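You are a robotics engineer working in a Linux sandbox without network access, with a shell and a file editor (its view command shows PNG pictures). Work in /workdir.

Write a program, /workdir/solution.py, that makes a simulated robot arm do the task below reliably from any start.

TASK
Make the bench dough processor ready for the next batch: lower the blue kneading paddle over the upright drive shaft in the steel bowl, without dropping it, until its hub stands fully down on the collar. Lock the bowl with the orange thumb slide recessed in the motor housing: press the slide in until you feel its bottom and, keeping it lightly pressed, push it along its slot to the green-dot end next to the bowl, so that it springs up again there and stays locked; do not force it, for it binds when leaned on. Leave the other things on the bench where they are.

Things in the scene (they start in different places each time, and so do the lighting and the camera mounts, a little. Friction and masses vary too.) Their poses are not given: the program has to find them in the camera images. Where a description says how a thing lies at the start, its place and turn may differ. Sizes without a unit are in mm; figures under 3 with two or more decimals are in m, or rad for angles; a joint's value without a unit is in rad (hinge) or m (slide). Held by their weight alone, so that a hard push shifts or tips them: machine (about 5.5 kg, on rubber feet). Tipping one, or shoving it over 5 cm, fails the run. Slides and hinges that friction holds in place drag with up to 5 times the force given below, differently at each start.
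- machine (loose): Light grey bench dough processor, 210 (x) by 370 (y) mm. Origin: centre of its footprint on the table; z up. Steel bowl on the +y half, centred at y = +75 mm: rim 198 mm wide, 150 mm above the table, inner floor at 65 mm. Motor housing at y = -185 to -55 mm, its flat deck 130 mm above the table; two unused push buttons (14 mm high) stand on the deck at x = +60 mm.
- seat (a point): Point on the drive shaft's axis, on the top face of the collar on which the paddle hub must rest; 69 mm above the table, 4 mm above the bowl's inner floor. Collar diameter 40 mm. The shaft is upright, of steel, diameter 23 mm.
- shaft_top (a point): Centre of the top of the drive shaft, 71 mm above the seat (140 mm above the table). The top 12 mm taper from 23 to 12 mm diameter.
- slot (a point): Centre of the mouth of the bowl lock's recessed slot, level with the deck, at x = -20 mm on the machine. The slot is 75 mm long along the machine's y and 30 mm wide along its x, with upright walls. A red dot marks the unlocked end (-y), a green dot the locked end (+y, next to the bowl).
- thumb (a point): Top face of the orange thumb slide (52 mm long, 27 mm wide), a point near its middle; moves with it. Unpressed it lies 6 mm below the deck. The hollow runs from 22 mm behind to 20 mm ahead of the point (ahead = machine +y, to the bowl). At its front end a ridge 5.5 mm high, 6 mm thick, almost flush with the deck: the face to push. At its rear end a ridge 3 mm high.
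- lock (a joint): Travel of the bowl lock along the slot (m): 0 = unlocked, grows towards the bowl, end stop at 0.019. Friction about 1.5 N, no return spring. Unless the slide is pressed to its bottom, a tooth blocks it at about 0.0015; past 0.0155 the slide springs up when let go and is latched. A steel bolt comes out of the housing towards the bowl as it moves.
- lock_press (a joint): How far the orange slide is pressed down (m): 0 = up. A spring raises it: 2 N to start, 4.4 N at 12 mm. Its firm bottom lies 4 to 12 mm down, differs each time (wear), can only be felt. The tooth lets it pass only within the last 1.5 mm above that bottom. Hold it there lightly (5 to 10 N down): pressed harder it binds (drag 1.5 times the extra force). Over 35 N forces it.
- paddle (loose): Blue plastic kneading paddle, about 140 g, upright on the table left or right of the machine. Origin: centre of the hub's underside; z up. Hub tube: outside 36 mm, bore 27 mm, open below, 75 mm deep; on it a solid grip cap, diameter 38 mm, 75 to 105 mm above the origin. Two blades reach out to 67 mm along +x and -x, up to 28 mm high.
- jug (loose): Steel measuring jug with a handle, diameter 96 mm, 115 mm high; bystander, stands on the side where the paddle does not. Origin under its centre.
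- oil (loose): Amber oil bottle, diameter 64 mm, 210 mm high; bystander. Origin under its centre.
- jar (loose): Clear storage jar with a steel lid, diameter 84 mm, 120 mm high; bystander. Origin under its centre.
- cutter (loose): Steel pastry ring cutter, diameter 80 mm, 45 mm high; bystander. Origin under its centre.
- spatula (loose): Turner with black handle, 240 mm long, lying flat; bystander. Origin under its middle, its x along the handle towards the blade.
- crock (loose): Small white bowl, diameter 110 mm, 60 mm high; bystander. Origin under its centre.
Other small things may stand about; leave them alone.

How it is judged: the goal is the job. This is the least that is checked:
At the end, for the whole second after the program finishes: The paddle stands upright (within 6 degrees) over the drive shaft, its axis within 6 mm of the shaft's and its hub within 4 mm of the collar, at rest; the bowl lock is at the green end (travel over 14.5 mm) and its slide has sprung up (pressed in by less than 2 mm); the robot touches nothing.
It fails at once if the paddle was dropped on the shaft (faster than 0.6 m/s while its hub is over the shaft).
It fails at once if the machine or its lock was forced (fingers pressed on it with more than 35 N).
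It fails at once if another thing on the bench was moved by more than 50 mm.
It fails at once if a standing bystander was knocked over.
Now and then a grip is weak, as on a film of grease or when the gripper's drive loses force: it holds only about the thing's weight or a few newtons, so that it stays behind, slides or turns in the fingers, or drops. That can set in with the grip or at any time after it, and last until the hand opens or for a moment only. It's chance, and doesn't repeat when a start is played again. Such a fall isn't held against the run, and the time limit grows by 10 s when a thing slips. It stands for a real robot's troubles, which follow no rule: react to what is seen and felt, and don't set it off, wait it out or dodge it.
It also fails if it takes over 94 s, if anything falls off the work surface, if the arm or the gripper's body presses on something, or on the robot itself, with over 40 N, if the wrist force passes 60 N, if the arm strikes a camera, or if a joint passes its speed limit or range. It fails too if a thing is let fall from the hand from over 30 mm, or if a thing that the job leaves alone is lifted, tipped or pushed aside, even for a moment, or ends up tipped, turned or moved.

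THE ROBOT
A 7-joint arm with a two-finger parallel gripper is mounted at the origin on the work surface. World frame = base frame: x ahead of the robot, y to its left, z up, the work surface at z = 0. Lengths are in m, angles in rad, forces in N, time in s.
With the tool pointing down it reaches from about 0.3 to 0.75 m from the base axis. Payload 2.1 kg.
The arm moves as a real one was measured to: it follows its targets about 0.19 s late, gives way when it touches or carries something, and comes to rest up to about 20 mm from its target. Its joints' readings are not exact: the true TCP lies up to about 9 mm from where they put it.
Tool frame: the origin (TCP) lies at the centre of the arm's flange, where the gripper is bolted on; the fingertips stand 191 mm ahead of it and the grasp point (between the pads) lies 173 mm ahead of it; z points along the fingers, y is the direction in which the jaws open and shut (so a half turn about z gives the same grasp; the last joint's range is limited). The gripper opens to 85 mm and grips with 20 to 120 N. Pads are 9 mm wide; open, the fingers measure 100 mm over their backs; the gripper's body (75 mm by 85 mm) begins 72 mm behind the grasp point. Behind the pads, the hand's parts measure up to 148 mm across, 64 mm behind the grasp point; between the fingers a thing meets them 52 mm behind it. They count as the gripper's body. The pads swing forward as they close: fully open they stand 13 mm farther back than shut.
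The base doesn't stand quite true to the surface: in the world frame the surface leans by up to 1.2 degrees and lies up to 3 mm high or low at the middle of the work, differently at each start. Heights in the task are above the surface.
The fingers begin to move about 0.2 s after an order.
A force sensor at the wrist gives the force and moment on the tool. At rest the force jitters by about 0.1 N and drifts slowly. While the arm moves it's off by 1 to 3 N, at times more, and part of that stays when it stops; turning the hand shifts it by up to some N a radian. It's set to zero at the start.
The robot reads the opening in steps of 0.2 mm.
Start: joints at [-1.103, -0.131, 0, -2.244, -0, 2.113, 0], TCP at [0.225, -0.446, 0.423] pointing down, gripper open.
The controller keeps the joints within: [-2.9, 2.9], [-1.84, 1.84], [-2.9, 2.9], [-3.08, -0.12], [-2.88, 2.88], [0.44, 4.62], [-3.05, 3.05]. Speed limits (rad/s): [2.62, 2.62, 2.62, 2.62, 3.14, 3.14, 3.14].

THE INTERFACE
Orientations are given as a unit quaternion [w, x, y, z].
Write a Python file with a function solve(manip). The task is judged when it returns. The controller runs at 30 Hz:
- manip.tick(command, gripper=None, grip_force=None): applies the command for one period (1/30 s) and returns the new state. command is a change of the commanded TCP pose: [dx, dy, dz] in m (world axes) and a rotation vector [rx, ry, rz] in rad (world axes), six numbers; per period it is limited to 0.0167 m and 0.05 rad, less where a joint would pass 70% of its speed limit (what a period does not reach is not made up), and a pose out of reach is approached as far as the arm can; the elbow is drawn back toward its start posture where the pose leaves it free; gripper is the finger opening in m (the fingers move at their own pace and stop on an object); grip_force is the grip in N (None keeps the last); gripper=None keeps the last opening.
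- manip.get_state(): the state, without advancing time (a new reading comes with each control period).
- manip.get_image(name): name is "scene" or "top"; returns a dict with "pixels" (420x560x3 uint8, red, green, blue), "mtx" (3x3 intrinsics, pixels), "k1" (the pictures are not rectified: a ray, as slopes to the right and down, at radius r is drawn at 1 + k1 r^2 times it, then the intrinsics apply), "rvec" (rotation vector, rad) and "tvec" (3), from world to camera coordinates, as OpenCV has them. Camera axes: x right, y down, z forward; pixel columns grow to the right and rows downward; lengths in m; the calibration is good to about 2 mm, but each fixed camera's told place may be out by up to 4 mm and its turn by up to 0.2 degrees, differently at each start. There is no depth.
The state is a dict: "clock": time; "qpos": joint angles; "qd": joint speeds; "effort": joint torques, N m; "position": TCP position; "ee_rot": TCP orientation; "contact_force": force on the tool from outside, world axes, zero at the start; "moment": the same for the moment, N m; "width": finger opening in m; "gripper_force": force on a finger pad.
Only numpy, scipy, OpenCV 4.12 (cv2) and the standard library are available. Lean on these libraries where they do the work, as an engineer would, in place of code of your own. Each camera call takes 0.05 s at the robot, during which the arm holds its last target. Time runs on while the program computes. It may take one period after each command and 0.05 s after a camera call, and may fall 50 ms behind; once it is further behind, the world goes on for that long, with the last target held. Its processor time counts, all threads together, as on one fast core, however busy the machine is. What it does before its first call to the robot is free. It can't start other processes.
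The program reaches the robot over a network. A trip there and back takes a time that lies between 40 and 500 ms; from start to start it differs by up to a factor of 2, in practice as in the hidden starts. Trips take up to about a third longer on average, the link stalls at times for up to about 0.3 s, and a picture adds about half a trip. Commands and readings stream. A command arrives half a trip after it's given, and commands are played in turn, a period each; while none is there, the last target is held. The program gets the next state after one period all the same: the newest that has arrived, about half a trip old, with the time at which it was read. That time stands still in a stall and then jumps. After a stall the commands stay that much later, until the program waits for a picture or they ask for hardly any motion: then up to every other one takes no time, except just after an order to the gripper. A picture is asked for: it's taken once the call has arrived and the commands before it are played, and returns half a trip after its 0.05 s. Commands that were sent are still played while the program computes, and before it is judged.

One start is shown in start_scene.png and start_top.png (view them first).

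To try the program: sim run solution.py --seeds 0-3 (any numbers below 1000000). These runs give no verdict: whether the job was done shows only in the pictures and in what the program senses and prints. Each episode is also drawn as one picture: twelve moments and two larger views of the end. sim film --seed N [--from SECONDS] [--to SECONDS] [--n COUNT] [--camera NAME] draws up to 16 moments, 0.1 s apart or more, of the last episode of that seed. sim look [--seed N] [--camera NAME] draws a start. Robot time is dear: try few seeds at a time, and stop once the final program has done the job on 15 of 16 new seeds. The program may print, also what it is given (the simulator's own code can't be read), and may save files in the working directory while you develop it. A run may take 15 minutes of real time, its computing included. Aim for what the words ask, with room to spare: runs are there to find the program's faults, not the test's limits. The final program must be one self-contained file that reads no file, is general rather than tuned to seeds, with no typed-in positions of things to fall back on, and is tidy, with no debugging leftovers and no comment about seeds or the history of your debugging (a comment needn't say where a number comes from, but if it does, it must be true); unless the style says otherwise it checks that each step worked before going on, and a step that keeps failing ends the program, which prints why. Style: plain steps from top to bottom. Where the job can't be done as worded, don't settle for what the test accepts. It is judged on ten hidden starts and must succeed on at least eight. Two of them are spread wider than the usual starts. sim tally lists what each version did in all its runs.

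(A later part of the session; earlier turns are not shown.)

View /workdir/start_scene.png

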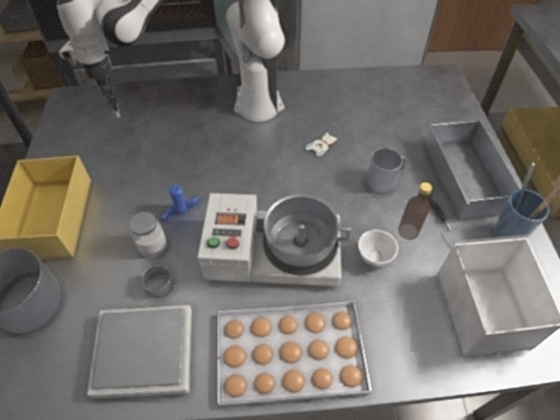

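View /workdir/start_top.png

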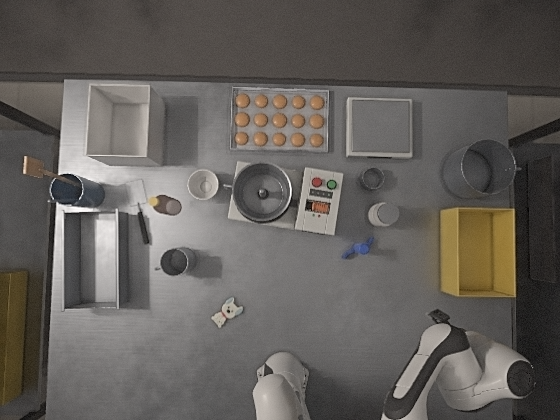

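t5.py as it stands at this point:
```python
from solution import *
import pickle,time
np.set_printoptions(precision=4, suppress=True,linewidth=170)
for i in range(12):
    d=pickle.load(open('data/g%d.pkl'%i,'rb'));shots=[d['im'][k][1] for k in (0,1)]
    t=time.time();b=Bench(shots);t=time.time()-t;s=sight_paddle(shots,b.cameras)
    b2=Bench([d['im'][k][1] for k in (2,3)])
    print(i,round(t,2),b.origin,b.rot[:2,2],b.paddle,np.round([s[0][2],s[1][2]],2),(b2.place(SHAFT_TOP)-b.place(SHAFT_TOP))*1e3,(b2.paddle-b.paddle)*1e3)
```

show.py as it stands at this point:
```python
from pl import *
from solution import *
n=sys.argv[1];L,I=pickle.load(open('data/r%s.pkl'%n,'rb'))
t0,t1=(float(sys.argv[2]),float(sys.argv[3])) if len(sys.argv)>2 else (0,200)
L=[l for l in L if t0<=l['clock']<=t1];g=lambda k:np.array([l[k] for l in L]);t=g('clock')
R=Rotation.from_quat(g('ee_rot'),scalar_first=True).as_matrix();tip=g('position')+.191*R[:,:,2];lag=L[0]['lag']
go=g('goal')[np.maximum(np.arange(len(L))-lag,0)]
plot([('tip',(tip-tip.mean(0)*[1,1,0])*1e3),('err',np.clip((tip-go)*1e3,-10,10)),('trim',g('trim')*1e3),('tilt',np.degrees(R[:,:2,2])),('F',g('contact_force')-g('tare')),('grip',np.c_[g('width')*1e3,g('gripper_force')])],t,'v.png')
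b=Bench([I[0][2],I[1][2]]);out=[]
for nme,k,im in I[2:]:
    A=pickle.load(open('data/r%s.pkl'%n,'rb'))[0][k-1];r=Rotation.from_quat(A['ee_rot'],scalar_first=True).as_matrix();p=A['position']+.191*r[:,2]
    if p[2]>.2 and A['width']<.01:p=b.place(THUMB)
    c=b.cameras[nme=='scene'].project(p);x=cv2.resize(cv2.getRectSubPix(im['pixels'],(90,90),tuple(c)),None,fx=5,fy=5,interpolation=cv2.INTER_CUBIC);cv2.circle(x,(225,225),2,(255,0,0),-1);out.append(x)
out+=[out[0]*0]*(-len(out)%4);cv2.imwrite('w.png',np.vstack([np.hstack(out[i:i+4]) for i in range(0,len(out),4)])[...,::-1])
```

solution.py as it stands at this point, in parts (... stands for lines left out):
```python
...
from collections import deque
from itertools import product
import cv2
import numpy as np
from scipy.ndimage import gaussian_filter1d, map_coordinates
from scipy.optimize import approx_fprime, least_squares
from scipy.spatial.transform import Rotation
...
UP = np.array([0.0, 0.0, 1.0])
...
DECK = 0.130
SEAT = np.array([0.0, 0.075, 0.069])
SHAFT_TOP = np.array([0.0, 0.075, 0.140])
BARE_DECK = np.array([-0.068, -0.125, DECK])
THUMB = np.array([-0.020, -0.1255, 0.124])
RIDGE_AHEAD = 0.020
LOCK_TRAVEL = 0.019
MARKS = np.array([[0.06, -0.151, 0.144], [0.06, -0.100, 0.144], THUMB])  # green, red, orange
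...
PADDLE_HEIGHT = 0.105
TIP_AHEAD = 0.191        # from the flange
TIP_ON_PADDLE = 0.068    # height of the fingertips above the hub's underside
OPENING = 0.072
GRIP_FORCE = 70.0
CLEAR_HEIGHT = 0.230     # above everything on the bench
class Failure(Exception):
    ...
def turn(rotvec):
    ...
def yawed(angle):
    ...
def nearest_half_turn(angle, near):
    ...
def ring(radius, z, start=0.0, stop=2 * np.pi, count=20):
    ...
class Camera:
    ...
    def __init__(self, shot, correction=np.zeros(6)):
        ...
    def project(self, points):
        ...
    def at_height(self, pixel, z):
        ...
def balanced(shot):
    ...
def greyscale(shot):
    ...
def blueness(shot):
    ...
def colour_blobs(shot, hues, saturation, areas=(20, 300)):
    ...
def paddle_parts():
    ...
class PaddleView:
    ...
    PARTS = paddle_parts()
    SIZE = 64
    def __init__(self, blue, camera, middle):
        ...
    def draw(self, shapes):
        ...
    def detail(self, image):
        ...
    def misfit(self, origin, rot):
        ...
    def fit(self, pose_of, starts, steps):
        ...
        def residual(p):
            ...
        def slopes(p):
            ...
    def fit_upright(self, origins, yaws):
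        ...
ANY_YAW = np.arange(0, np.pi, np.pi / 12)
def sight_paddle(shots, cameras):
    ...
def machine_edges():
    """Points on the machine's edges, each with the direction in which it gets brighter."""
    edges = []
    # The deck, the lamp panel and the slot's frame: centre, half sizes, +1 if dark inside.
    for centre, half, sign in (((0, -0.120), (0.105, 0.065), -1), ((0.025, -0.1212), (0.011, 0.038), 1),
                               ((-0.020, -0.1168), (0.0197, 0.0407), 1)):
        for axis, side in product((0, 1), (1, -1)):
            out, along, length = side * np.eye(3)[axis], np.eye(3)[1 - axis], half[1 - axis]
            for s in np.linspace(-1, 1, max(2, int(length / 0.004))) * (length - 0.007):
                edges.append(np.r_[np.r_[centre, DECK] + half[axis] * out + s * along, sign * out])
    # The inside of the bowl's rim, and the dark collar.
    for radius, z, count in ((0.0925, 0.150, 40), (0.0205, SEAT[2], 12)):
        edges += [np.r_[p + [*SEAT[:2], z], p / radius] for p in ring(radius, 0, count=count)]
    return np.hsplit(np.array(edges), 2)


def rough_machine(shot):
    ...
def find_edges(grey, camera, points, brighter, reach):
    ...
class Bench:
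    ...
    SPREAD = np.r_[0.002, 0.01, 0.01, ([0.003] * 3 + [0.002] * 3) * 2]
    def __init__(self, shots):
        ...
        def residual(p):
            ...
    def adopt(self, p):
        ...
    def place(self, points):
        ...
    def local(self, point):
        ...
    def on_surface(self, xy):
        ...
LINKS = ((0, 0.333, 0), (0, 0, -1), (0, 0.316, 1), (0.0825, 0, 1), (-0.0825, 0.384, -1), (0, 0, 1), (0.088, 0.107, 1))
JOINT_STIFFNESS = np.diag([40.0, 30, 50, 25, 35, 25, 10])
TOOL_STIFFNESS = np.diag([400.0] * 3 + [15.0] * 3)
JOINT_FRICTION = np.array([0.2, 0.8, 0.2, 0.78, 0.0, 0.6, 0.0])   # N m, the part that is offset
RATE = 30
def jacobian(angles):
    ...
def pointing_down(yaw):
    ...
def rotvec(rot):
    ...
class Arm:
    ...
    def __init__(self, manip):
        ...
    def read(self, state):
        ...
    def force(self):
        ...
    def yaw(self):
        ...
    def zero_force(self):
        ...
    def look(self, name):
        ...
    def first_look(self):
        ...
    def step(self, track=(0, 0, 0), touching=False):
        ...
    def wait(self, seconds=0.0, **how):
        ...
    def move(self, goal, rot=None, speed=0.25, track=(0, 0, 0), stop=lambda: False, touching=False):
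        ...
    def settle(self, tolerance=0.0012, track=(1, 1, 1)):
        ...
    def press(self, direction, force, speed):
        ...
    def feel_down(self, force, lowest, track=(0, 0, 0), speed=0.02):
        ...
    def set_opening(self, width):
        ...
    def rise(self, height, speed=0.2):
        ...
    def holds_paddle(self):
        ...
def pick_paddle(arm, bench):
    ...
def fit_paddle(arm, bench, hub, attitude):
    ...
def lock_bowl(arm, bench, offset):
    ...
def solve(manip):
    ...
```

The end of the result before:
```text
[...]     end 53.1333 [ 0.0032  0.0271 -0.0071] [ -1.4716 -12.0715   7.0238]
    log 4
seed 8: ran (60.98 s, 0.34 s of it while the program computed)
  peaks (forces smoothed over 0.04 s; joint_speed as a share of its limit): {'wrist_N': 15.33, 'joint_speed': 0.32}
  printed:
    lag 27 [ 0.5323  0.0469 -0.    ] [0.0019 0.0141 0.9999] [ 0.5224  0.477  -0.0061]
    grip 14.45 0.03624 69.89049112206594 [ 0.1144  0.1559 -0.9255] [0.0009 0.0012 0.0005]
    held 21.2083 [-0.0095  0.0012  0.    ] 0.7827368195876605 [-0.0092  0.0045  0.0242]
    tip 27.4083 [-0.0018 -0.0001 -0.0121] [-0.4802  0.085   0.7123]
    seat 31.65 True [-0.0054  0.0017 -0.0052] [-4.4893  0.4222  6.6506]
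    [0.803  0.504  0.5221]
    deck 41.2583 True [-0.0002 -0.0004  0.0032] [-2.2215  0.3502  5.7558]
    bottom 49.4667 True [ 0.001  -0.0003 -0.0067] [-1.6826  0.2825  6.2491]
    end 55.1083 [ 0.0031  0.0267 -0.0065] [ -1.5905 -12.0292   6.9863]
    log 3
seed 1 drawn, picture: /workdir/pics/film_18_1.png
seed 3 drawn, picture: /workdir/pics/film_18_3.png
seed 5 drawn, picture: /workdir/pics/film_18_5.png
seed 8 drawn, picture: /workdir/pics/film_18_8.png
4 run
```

```bash
cd /workdir; python3 - <<'E'
s=open('solution.py').read()
a=s.index("    # The inside of the bowl's rim");b=s.index("    return np.hsplit")
s=s[:a]+s[b:]
open('solution.py','w').write(s)
E
python3 t5.py | cut -c1-90
cat > t6.py <<'E'
from solution import *
import pickle,time
np.set_printoptions(precision=4, suppress=True,linewidth=170)
for n,true in ((0,-6.5),(1,1.7),(2,-3.4),(4,4.9),(3,0)):
    L,I=pickle.load(open('data/r%d.pkl'%n,'rb'));b=Bench([I[0][2],I[1][2]])
    print(n,true,(b.paddle[2]-b.place(SEAT*[1,1,0])[2])*1e3,b.paddle)
E
python3 t6.py; for n in 1 2 4 3; do python3 show.py $n; cp w.png w$n.png; done; python3 -c "
import cv2,numpy as np
o=[]
for n in (1,2,4,3):
  w=cv2.imread('w%d.png'%n);o.append(np.hstack([w[:450,:450],w[:450,1350:],w[450:900,:450]]))
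cv2.imwrite('w.png',np.vstack(o))"
```

View /workdir/w.png

View /workdir/v.png

View /workdir/pics/film_18_8.png

```text
0 0.36 [0.5643 0.0721 0.0039] [-0.0003 -0.017 ] [ 0.3996 -0.3239 -0.0029] [0.93 0.91] [-0.
1 0.43 [ 0.6395 -0.0358  0.0004] [ 0.0189 -0.002 ] [ 0.5266 -0.3543  0.0019] [0.94 0.78] [
2 0.28 [ 0.6029 -0.0278  0.0023] [-0.0039 -0.0114] [ 0.4462 -0.2758 -0.0012] [0.92 0.86] [
3 0.33 [0.5727 0.0837 0.0013] [0.0107 0.004 ] [ 0.4086 -0.4175  0.005 ] [0.92 0.83] [-0.54
4 0.33 [0.5207 0.0349 0.0003] [-0.012 -0.003] [ 0.4948 -0.3356 -0.0011] [0.91 0.84] [ 0.09
5 0.33 [ 0.5918 -0.0735  0.0019] [0.0137 0.002 ] [0.3988 0.3474 0.0037] [0.86 0.8 ] [-0.09
6 0.4 [ 0.5411 -0.0855  0.0007] [ 0.005  -0.0139] [0.4695 0.2932 0.0063] [0.92 0.88] [-0.3
7 0.33 [ 0.6428 -0.0577  0.0029] [-0.0067 -0.0038] [ 0.4648 -0.2801  0.0008] [0.95 0.88] [
8 0.34 [0.5319 0.0475 0.0006] [0.0079 0.0048] [ 0.5243  0.4749 -0.0014] [0.91 0.86] [ 0.18
9 0.36 [ 0.6017 -0.0083  0.0009] [ 0.0146 -0.001 ] [ 0.3923 -0.4248  0.0035] [0.9  0.83] [
10 0.32 [0.6332 0.0063 0.0016] [ 0.0082 -0.0003] [0.5262 0.2803 0.0025] [0.89 0.85] [ 0.12
11 0.36 [ 0.5316  0.0966 -0.0003] [-0.0014  0.0105] [ 0.2902  0.3042 -0.0028] [0.91 0.93] 
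0 -6.5 -7.790748035873347 [ 0.3996 -0.324  -0.0028]
1 1.7 1.0009324977551286 [ 0.5266 -0.3543  0.0019]
2 -3.4 -1.6061185191905374 [ 0.4948 -0.3356 -0.0011]
4 4.9 4.630748655474406 [0.4695 0.2932 0.0063]
3 0 -1.7560243514101088 [ 0.5243  0.4749 -0.0014]
```

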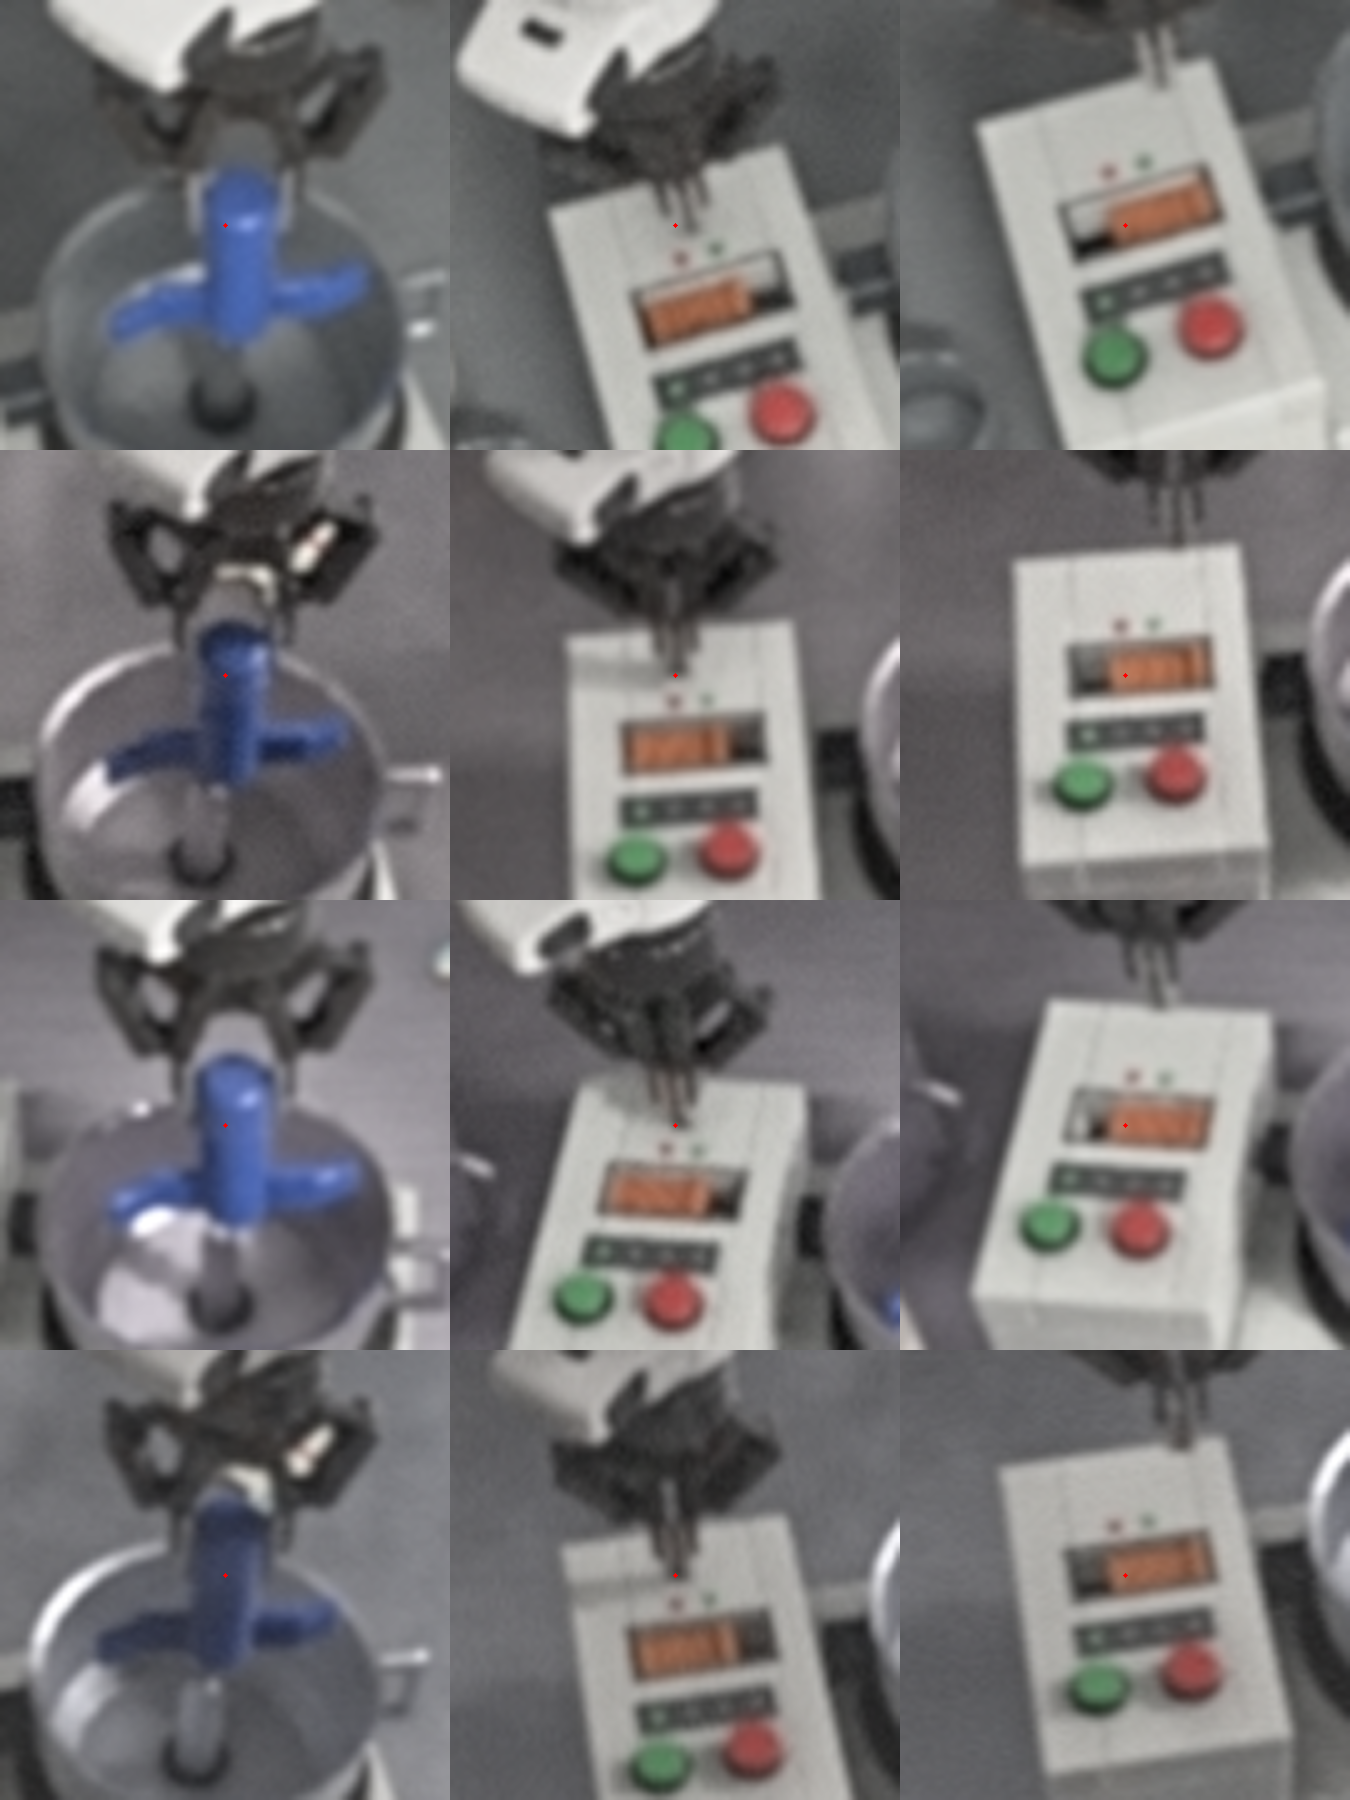

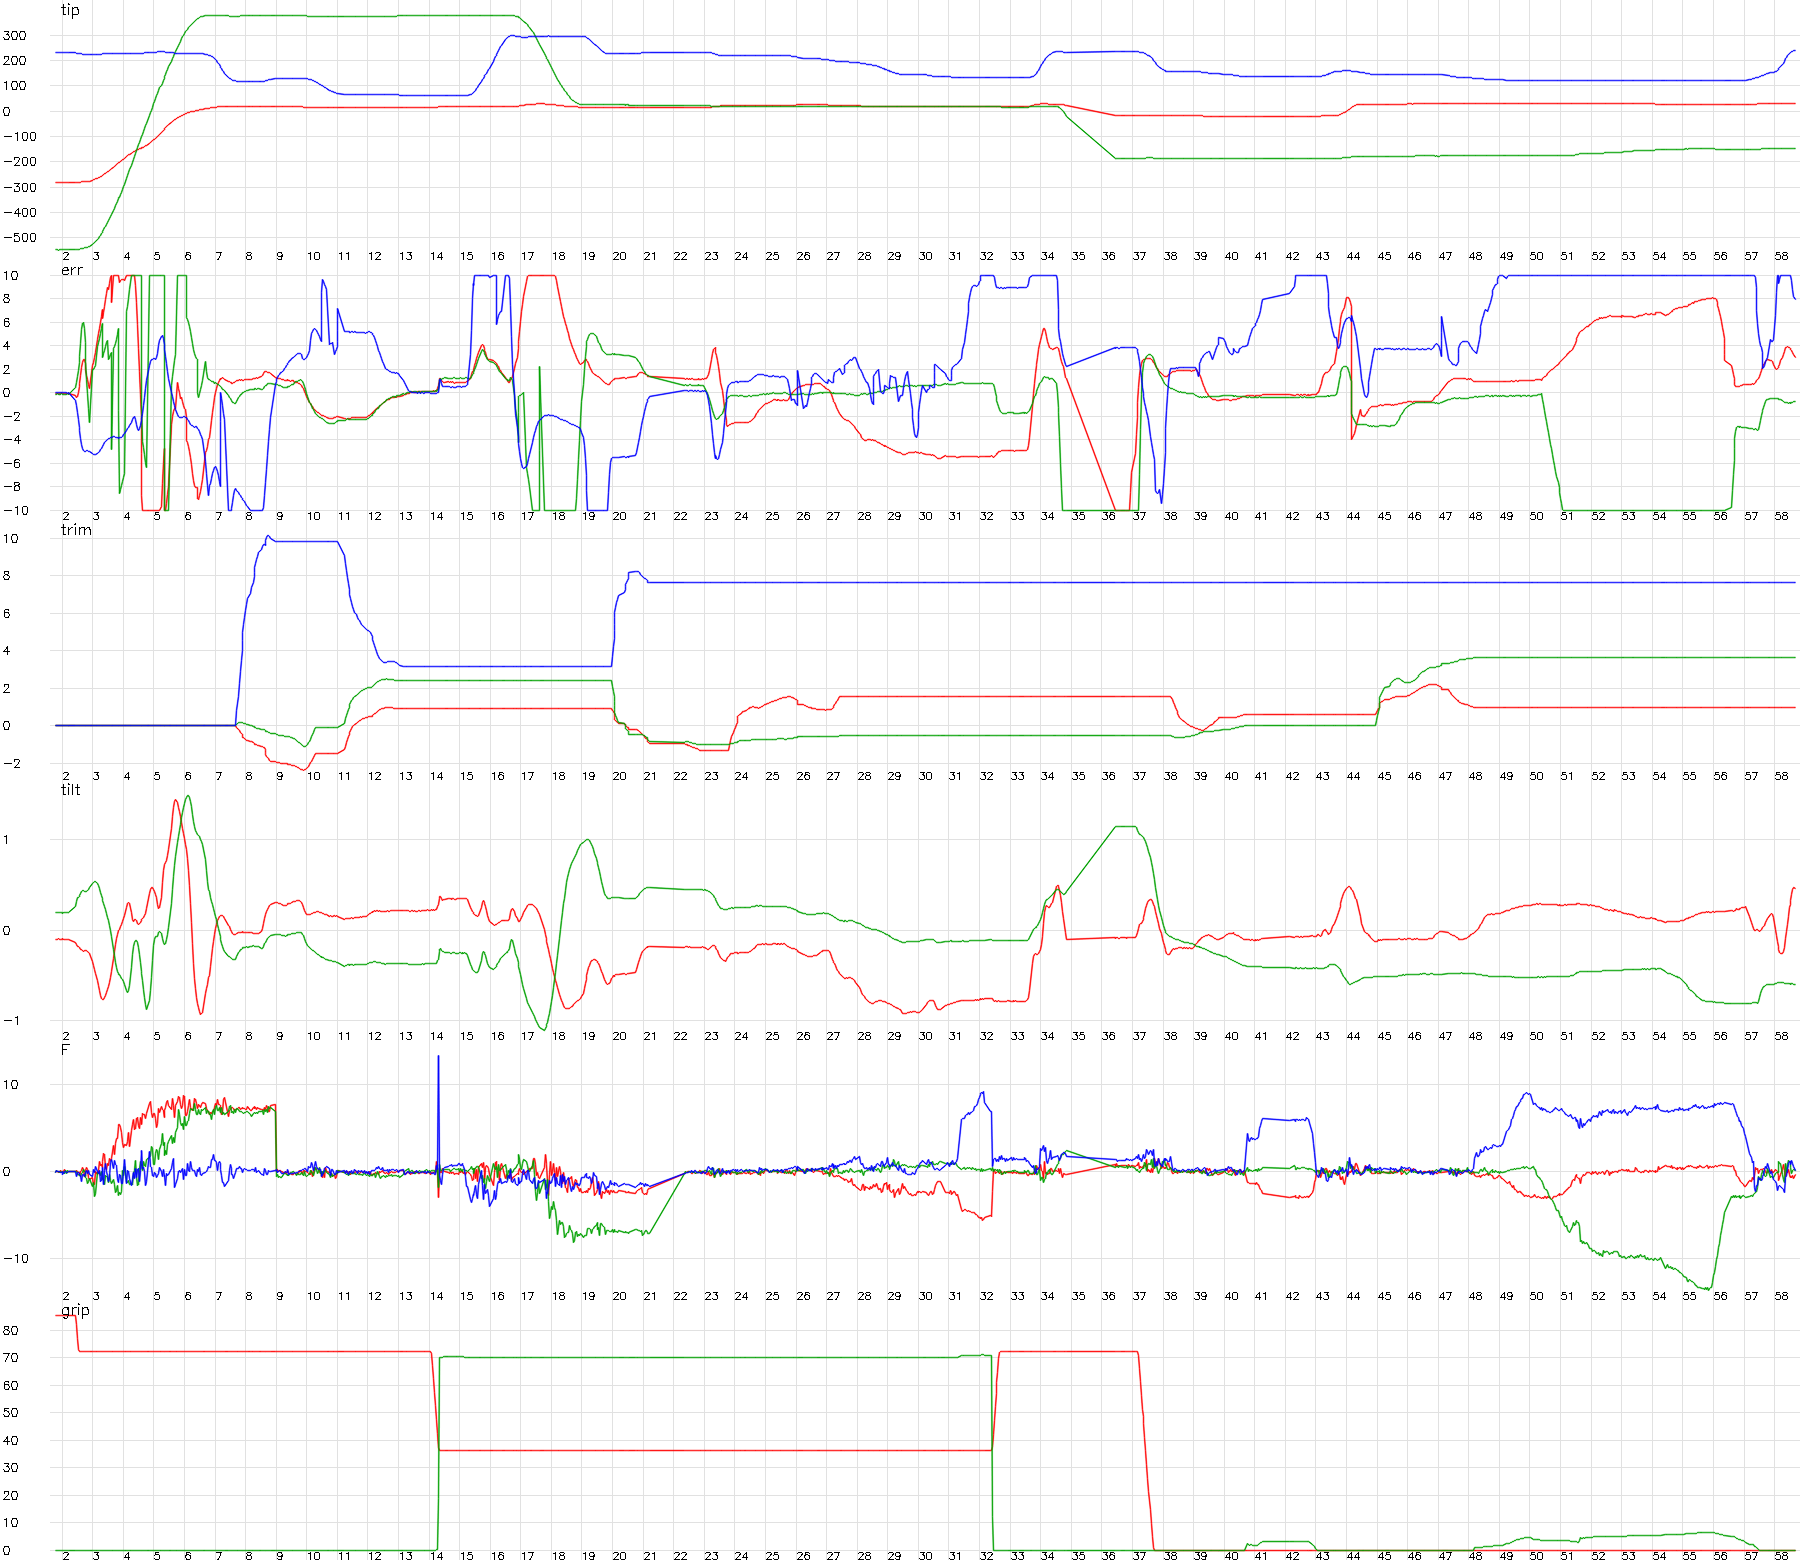

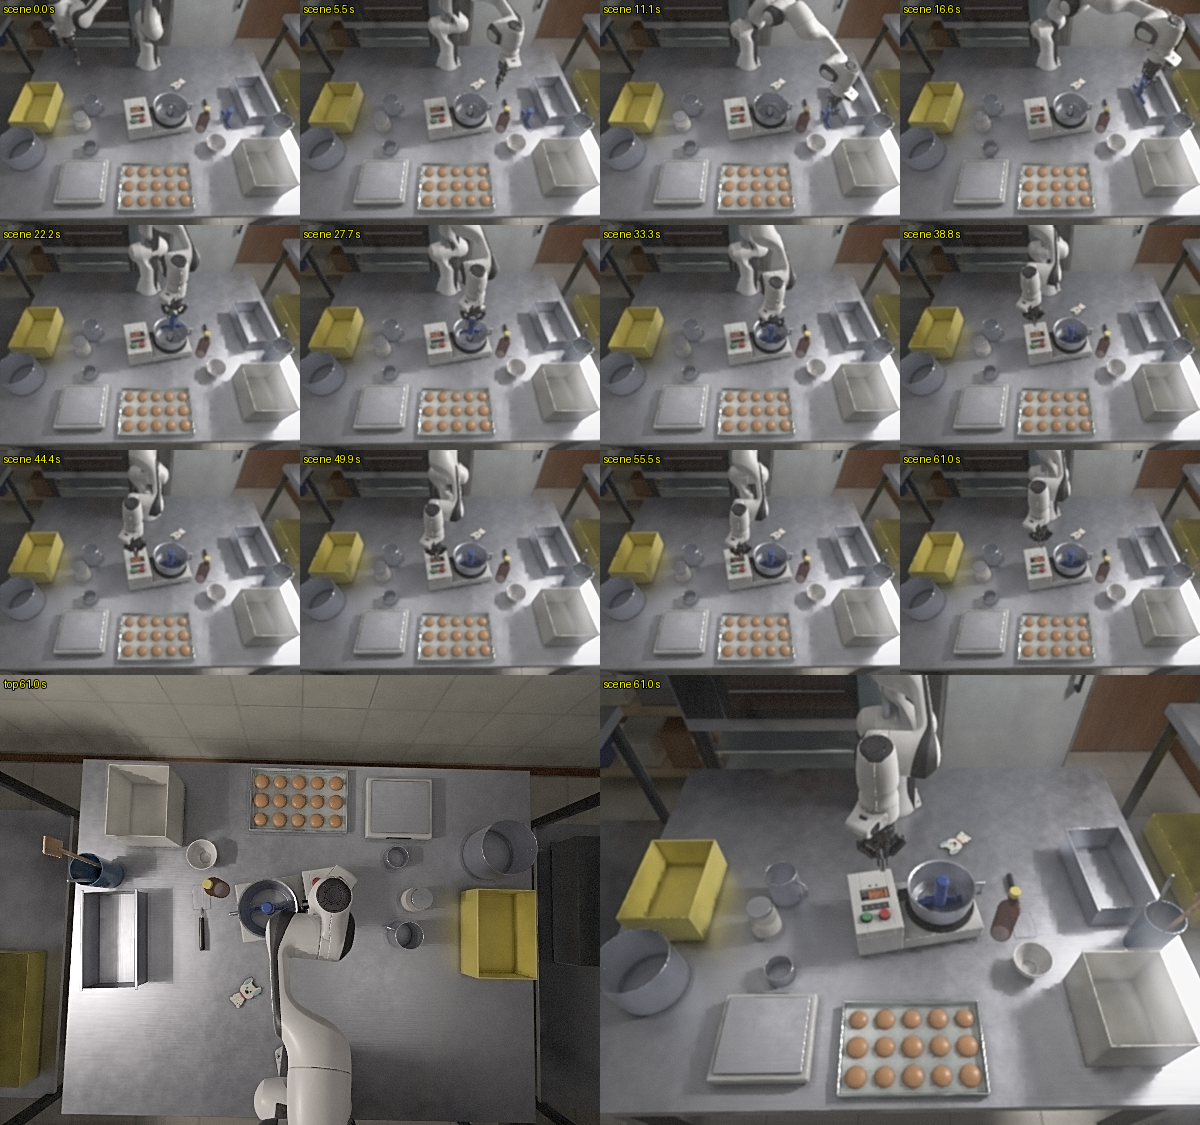

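```bash
cd /workdir; cat > t7.py <<'E'
from solution import *
import pickle,time
np.set_printoptions(precision=4, suppress=True,linewidth=170)
out=[];o2=[]
for n in range(5):
    L,I=pickle.load(open('data/r%d.pkl'%n,'rb'));b=Bench([I[0][2],I[1][2]])
    for nme,k,im in I[2:]:
        A=L[k-1];r=Rotation.from_quat(A['ee_rot'],scalar_first=True).as_matrix();p=A['position']+.191*r[:,2];l=b.local(p)
        if A['width']<.01 and l[0]<-.05 and l[2]<.15:
            print(n,l);l[2]=DECK
            Y,Z=np.meshgrid(np.arange(-.04,.04,.00025),np.arange(.06,-.025,-.00025));P=b.place(l+np.stack([Y*0,Y,Z],-1))
            uv=b.cameras[1].project(P).astype(np.float32);f=lambda x:cv2.remap(x,uv[...,0],uv[...,1],cv2.INTER_CUBIC)
            x=f(im['pixels']);cv2.circle(x,(160,240),2,(255,0,0),-1);out.append(x)
            o2.append(np.repeat(np.clip((f(greyscale(im))/f(greyscale(I[1][2]))-.3)*300,0,255).astype(np.uint8)[...,None],3,2))
cv2.imwrite('w.png',np.vstack([np.hstack(out),np.hstack(o2)])[...,::-1])
E
python3 t7.py
```

View /workdir/w.png

```text
0 [-0.0687 -0.1248  0.1348]
1 [-0.0696 -0.1233  0.1341]
2 [-0.0695 -0.1247  0.1306]
3 [-0.0688 -0.1246  0.1335]
4 [-0.068  -0.1238  0.1309]
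```

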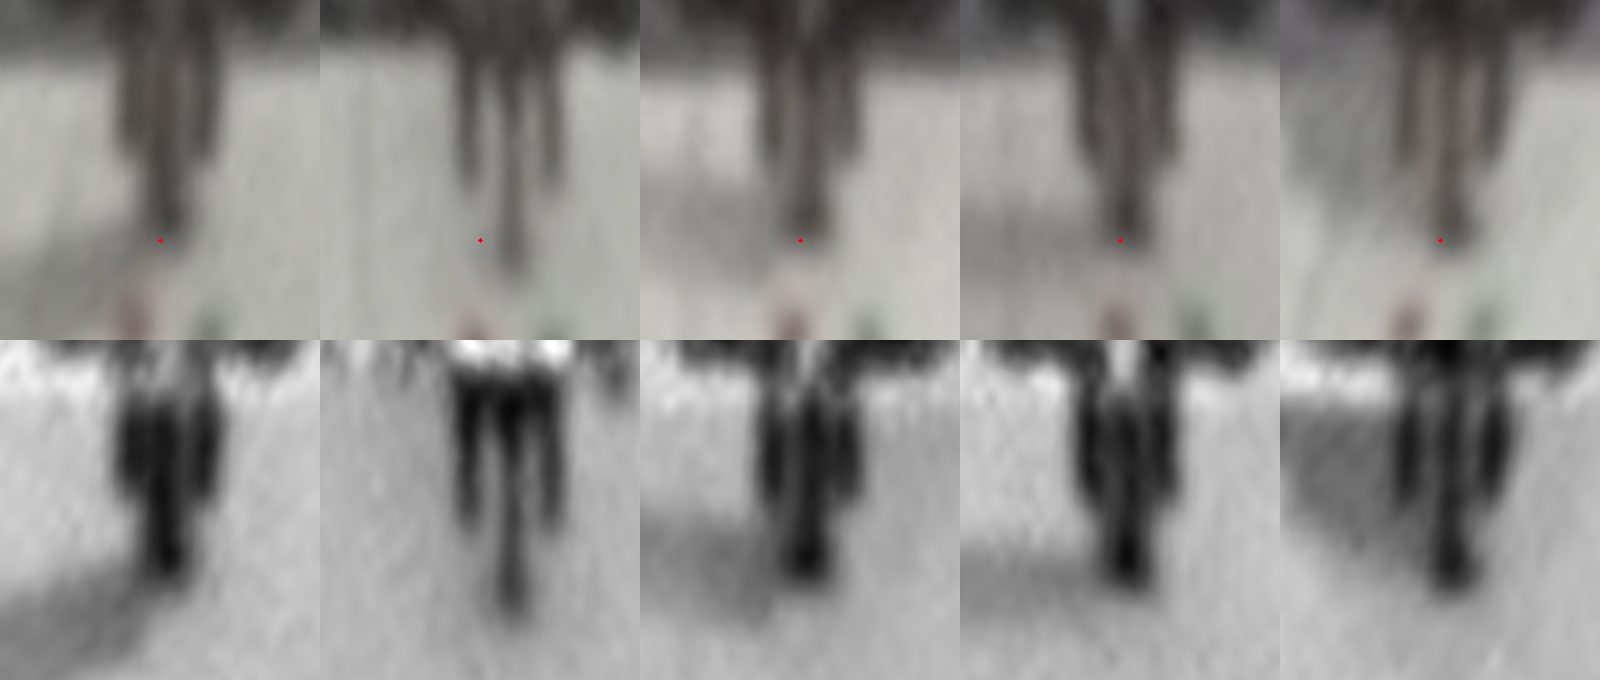

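```bash
cd /workdir; cat > t8.py <<'E'
from solution import *
import pickle,time
np.set_printoptions(precision=1, suppress=True,linewidth=170)
def sight_fingertips(bench, shot, near):
    camera = bench.cameras[1]
    def upright_plane(reach):
        y, z = np.meshgrid(np.arange(-18 - reach, 19 + reach), np.arange(-10 - reach, 31 + reach))
        return y, z
    y, z = upright_plane(0)
    strips = (abs(y) <= 3) & (z >= 0) | (abs(abs(y) - 10) <= 2) & (z >= 22)
    y, z = upright_plane(16)
    pixels = camera.project(near + 1e-3 * np.stack([0 * y, y, z], -1) @ bench.rot.T).astype(np.float32)
    ratio = cv2.remap(greyscale(shot) / (greyscale(bench.shots[1]) + 1), pixels, None, cv2.INTER_LINEAR)
    hp=lambda a:cv2.GaussianBlur(a,(0,0),2)-cv2.GaussianBlur(a,(0,0),7)
    _, match, _, (col, row) = cv2.minMaxLoc(cv2.matchTemplate(hp(-np.minimum(ratio,1)), hp(strips.astype(np.float32)), cv2.TM_CCOEFF_NORMED))
    return camera.at_height(pixels[row + 10, col + 18], near[2]) - 0.0045 * bench.rot[:, 0], match
for n in range(5):
    L,I=pickle.load(open('data/r%d.pkl'%n,'rb'));b=Bench([I[0][2],I[1][2]]);print('--',n)
    for j,(nme,k,im) in enumerate(I):
        A=L[max(k-1,0)];r=Rotation.from_quat(A['ee_rot'],scalar_first=True).as_matrix();p=A['position']+.191*r[:,2];l=b.local(p)
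        if nme!='scene':continue
        if A['width']<.01 and l[0]<-.05 and l[2]<.15:
            l[2]=DECK;q,m=sight_fingertips(b,im,b.place(l));print('finger',(b.local(q)-l)*1e3,round(m,2))
            v=PaddleView(blueness(im),b.cameras[1],b.place(SEAT)+.05*UP)
            t=time.time();q,m=v.fit(lambda q:(b.place(SEAT+[0,q[0],q[1]]),b.rot@yawed(q[2])),[np.array([0,0,a]) for a in ANY_YAW],np.array([.001,.001,.03]));print('seated',q[:2]*1e3,round(m,2),time.time()-t)
        if .03<A['width']<.04 and l[2]>.2:
            hub=p+.068*r[:,2]
            for mask in (0,1):
              for tilt in (0,1):
                v=PaddleView(blueness(im),b.cameras[1],hub+.05*UP)
                if mask:v.visible = 1 - v.draw([np.r_[ring(0.04, 0.095), ring(0.04, 0.15)] + hub])
                t=time.time();q,m=v.fit(lambda q:(hub+[q[0],q[1],0],turn([0,q[3]*tilt,0])@yawed(q[2])),[np.array([x,y,np.pi/2,0]) for x in (-.008,0,.008) for y in (-.008,0,.008)],np.array([.001,.001,.03,.015]))
                print('held',mask,tilt,q[:2]*1e3,np.degrees(q[2:]),round(m,2),round(time.time()-t,2))
        if j in(1,len(I)-1):
            c=[b.local(b.cameras[1].at_height(c,b.place(THUMB)[2]))-THUMB for c in colour_blobs(im,(10,40),.3)];print('slide',min(c,key=np.linalg.norm)*1e3)
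E
OMP_NUM_THREADS=1 python3 t8.py
```

```text
-- 0
slide [-3.2  1.8 -0. ]
held 0 0 [7.5 2. ] [90.4  0. ] 0.81 0.07
held 0 1 [6.2 1.5] [90.1  3.9] 0.84 0.05
held 1 0 [8.1 1.4] [90.5  0. ] 0.86 0.06
held 1 1 [7.4 1.7] [90.4  1.6] 0.86 0.04
held 0 0 [7.4 2.3] [90.2  0. ] 0.8 0.08
held 0 1 [6.2 1.8] [89.8  4.3] 0.84 0.05
held 1 0 [8.1 2. ] [90.2  0. ] 0.87 0.09
held 1 1 [7.7 1.9] [90.1  1.6] 0.87 0.11
finger [-3.7  1.2 -0. ] 0.73
seated [-1.2 -1.2] 0.84 0.03928685188293457
slide [-3.3 16.9 -0.3]
-- 1
slide [-0.   0.3 -0. ]
held 0 0 [9.3 7. ] [91.2  0. ] 0.89 0.05
held 0 1 [8.  7.2] [90.8  3.9] 0.92 0.07
held 1 0 [9.2 7. ] [91.  0.] 0.92 0.09
held 1 1 [7.7 7.1] [90.8  6.1] 0.93 0.07
finger [2.3 7.6 0.1] 0.89
seated [-2.1 -4.2] 0.75 0.07739925384521484
slide [ 0.2 18.8 -0.1]
-- 2
slide [-2.3  2.2  0. ]
held 0 0 [5.5 3.3] [91.1  0. ] 0.71 0.11
held 0 1 [3.5 2.8] [90.4  5.7] 0.76 0.07
held 1 0 [5.8 4. ] [91.2  0. ] 0.81 0.1
held 1 1 [8.2 4.2] [92. -7.] 0.81 0.08
finger [-2.9  3.  -0. ] 0.75
seated [-0.1 -1.2] 0.85 0.055036306381225586
slide [-2.4 18.2 -0. ]
-- 3
slide [-2.9  0.7 -0. ]
held 0 0 [-7.1  1. ] [93.2  0. ] 0.74 0.08
held 0 1 [-7.9  0.9] [92.8  1.9] 0.75 0.07
held 1 0 [-8.7  1.6] [92.6  0. ] 0.79 0.1
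held 1 1 [-8.3  1.7] [92.8 -2.1] 0.79 0.05
finger [-2.1  1.8  0. ] 0.75
seated [-0.4 -4.1] 0.81 0.06353974342346191
slide [-2.8 17.4  0. ]
-- 4
slide [-1.6  3.5 -0.1]
held 0 0 [0.1 6.1] [89.9  0. ] 0.8 0.08
held 0 1 [-1.3  6.2] [89.6  3.7] 0.82 0.1
held 1 0 [-0.3  6.8] [89.7  0. ] 0.82 0.05
held 1 1 [-1.2  6.8] [89.6  3.4] 0.82 0.08
finger [-2.1  3.8 -0. ] 0.78
seated [-0.5 -3. ] 0.79 0.04989051818847656
slide [-1.9 17.  -0.2]
```

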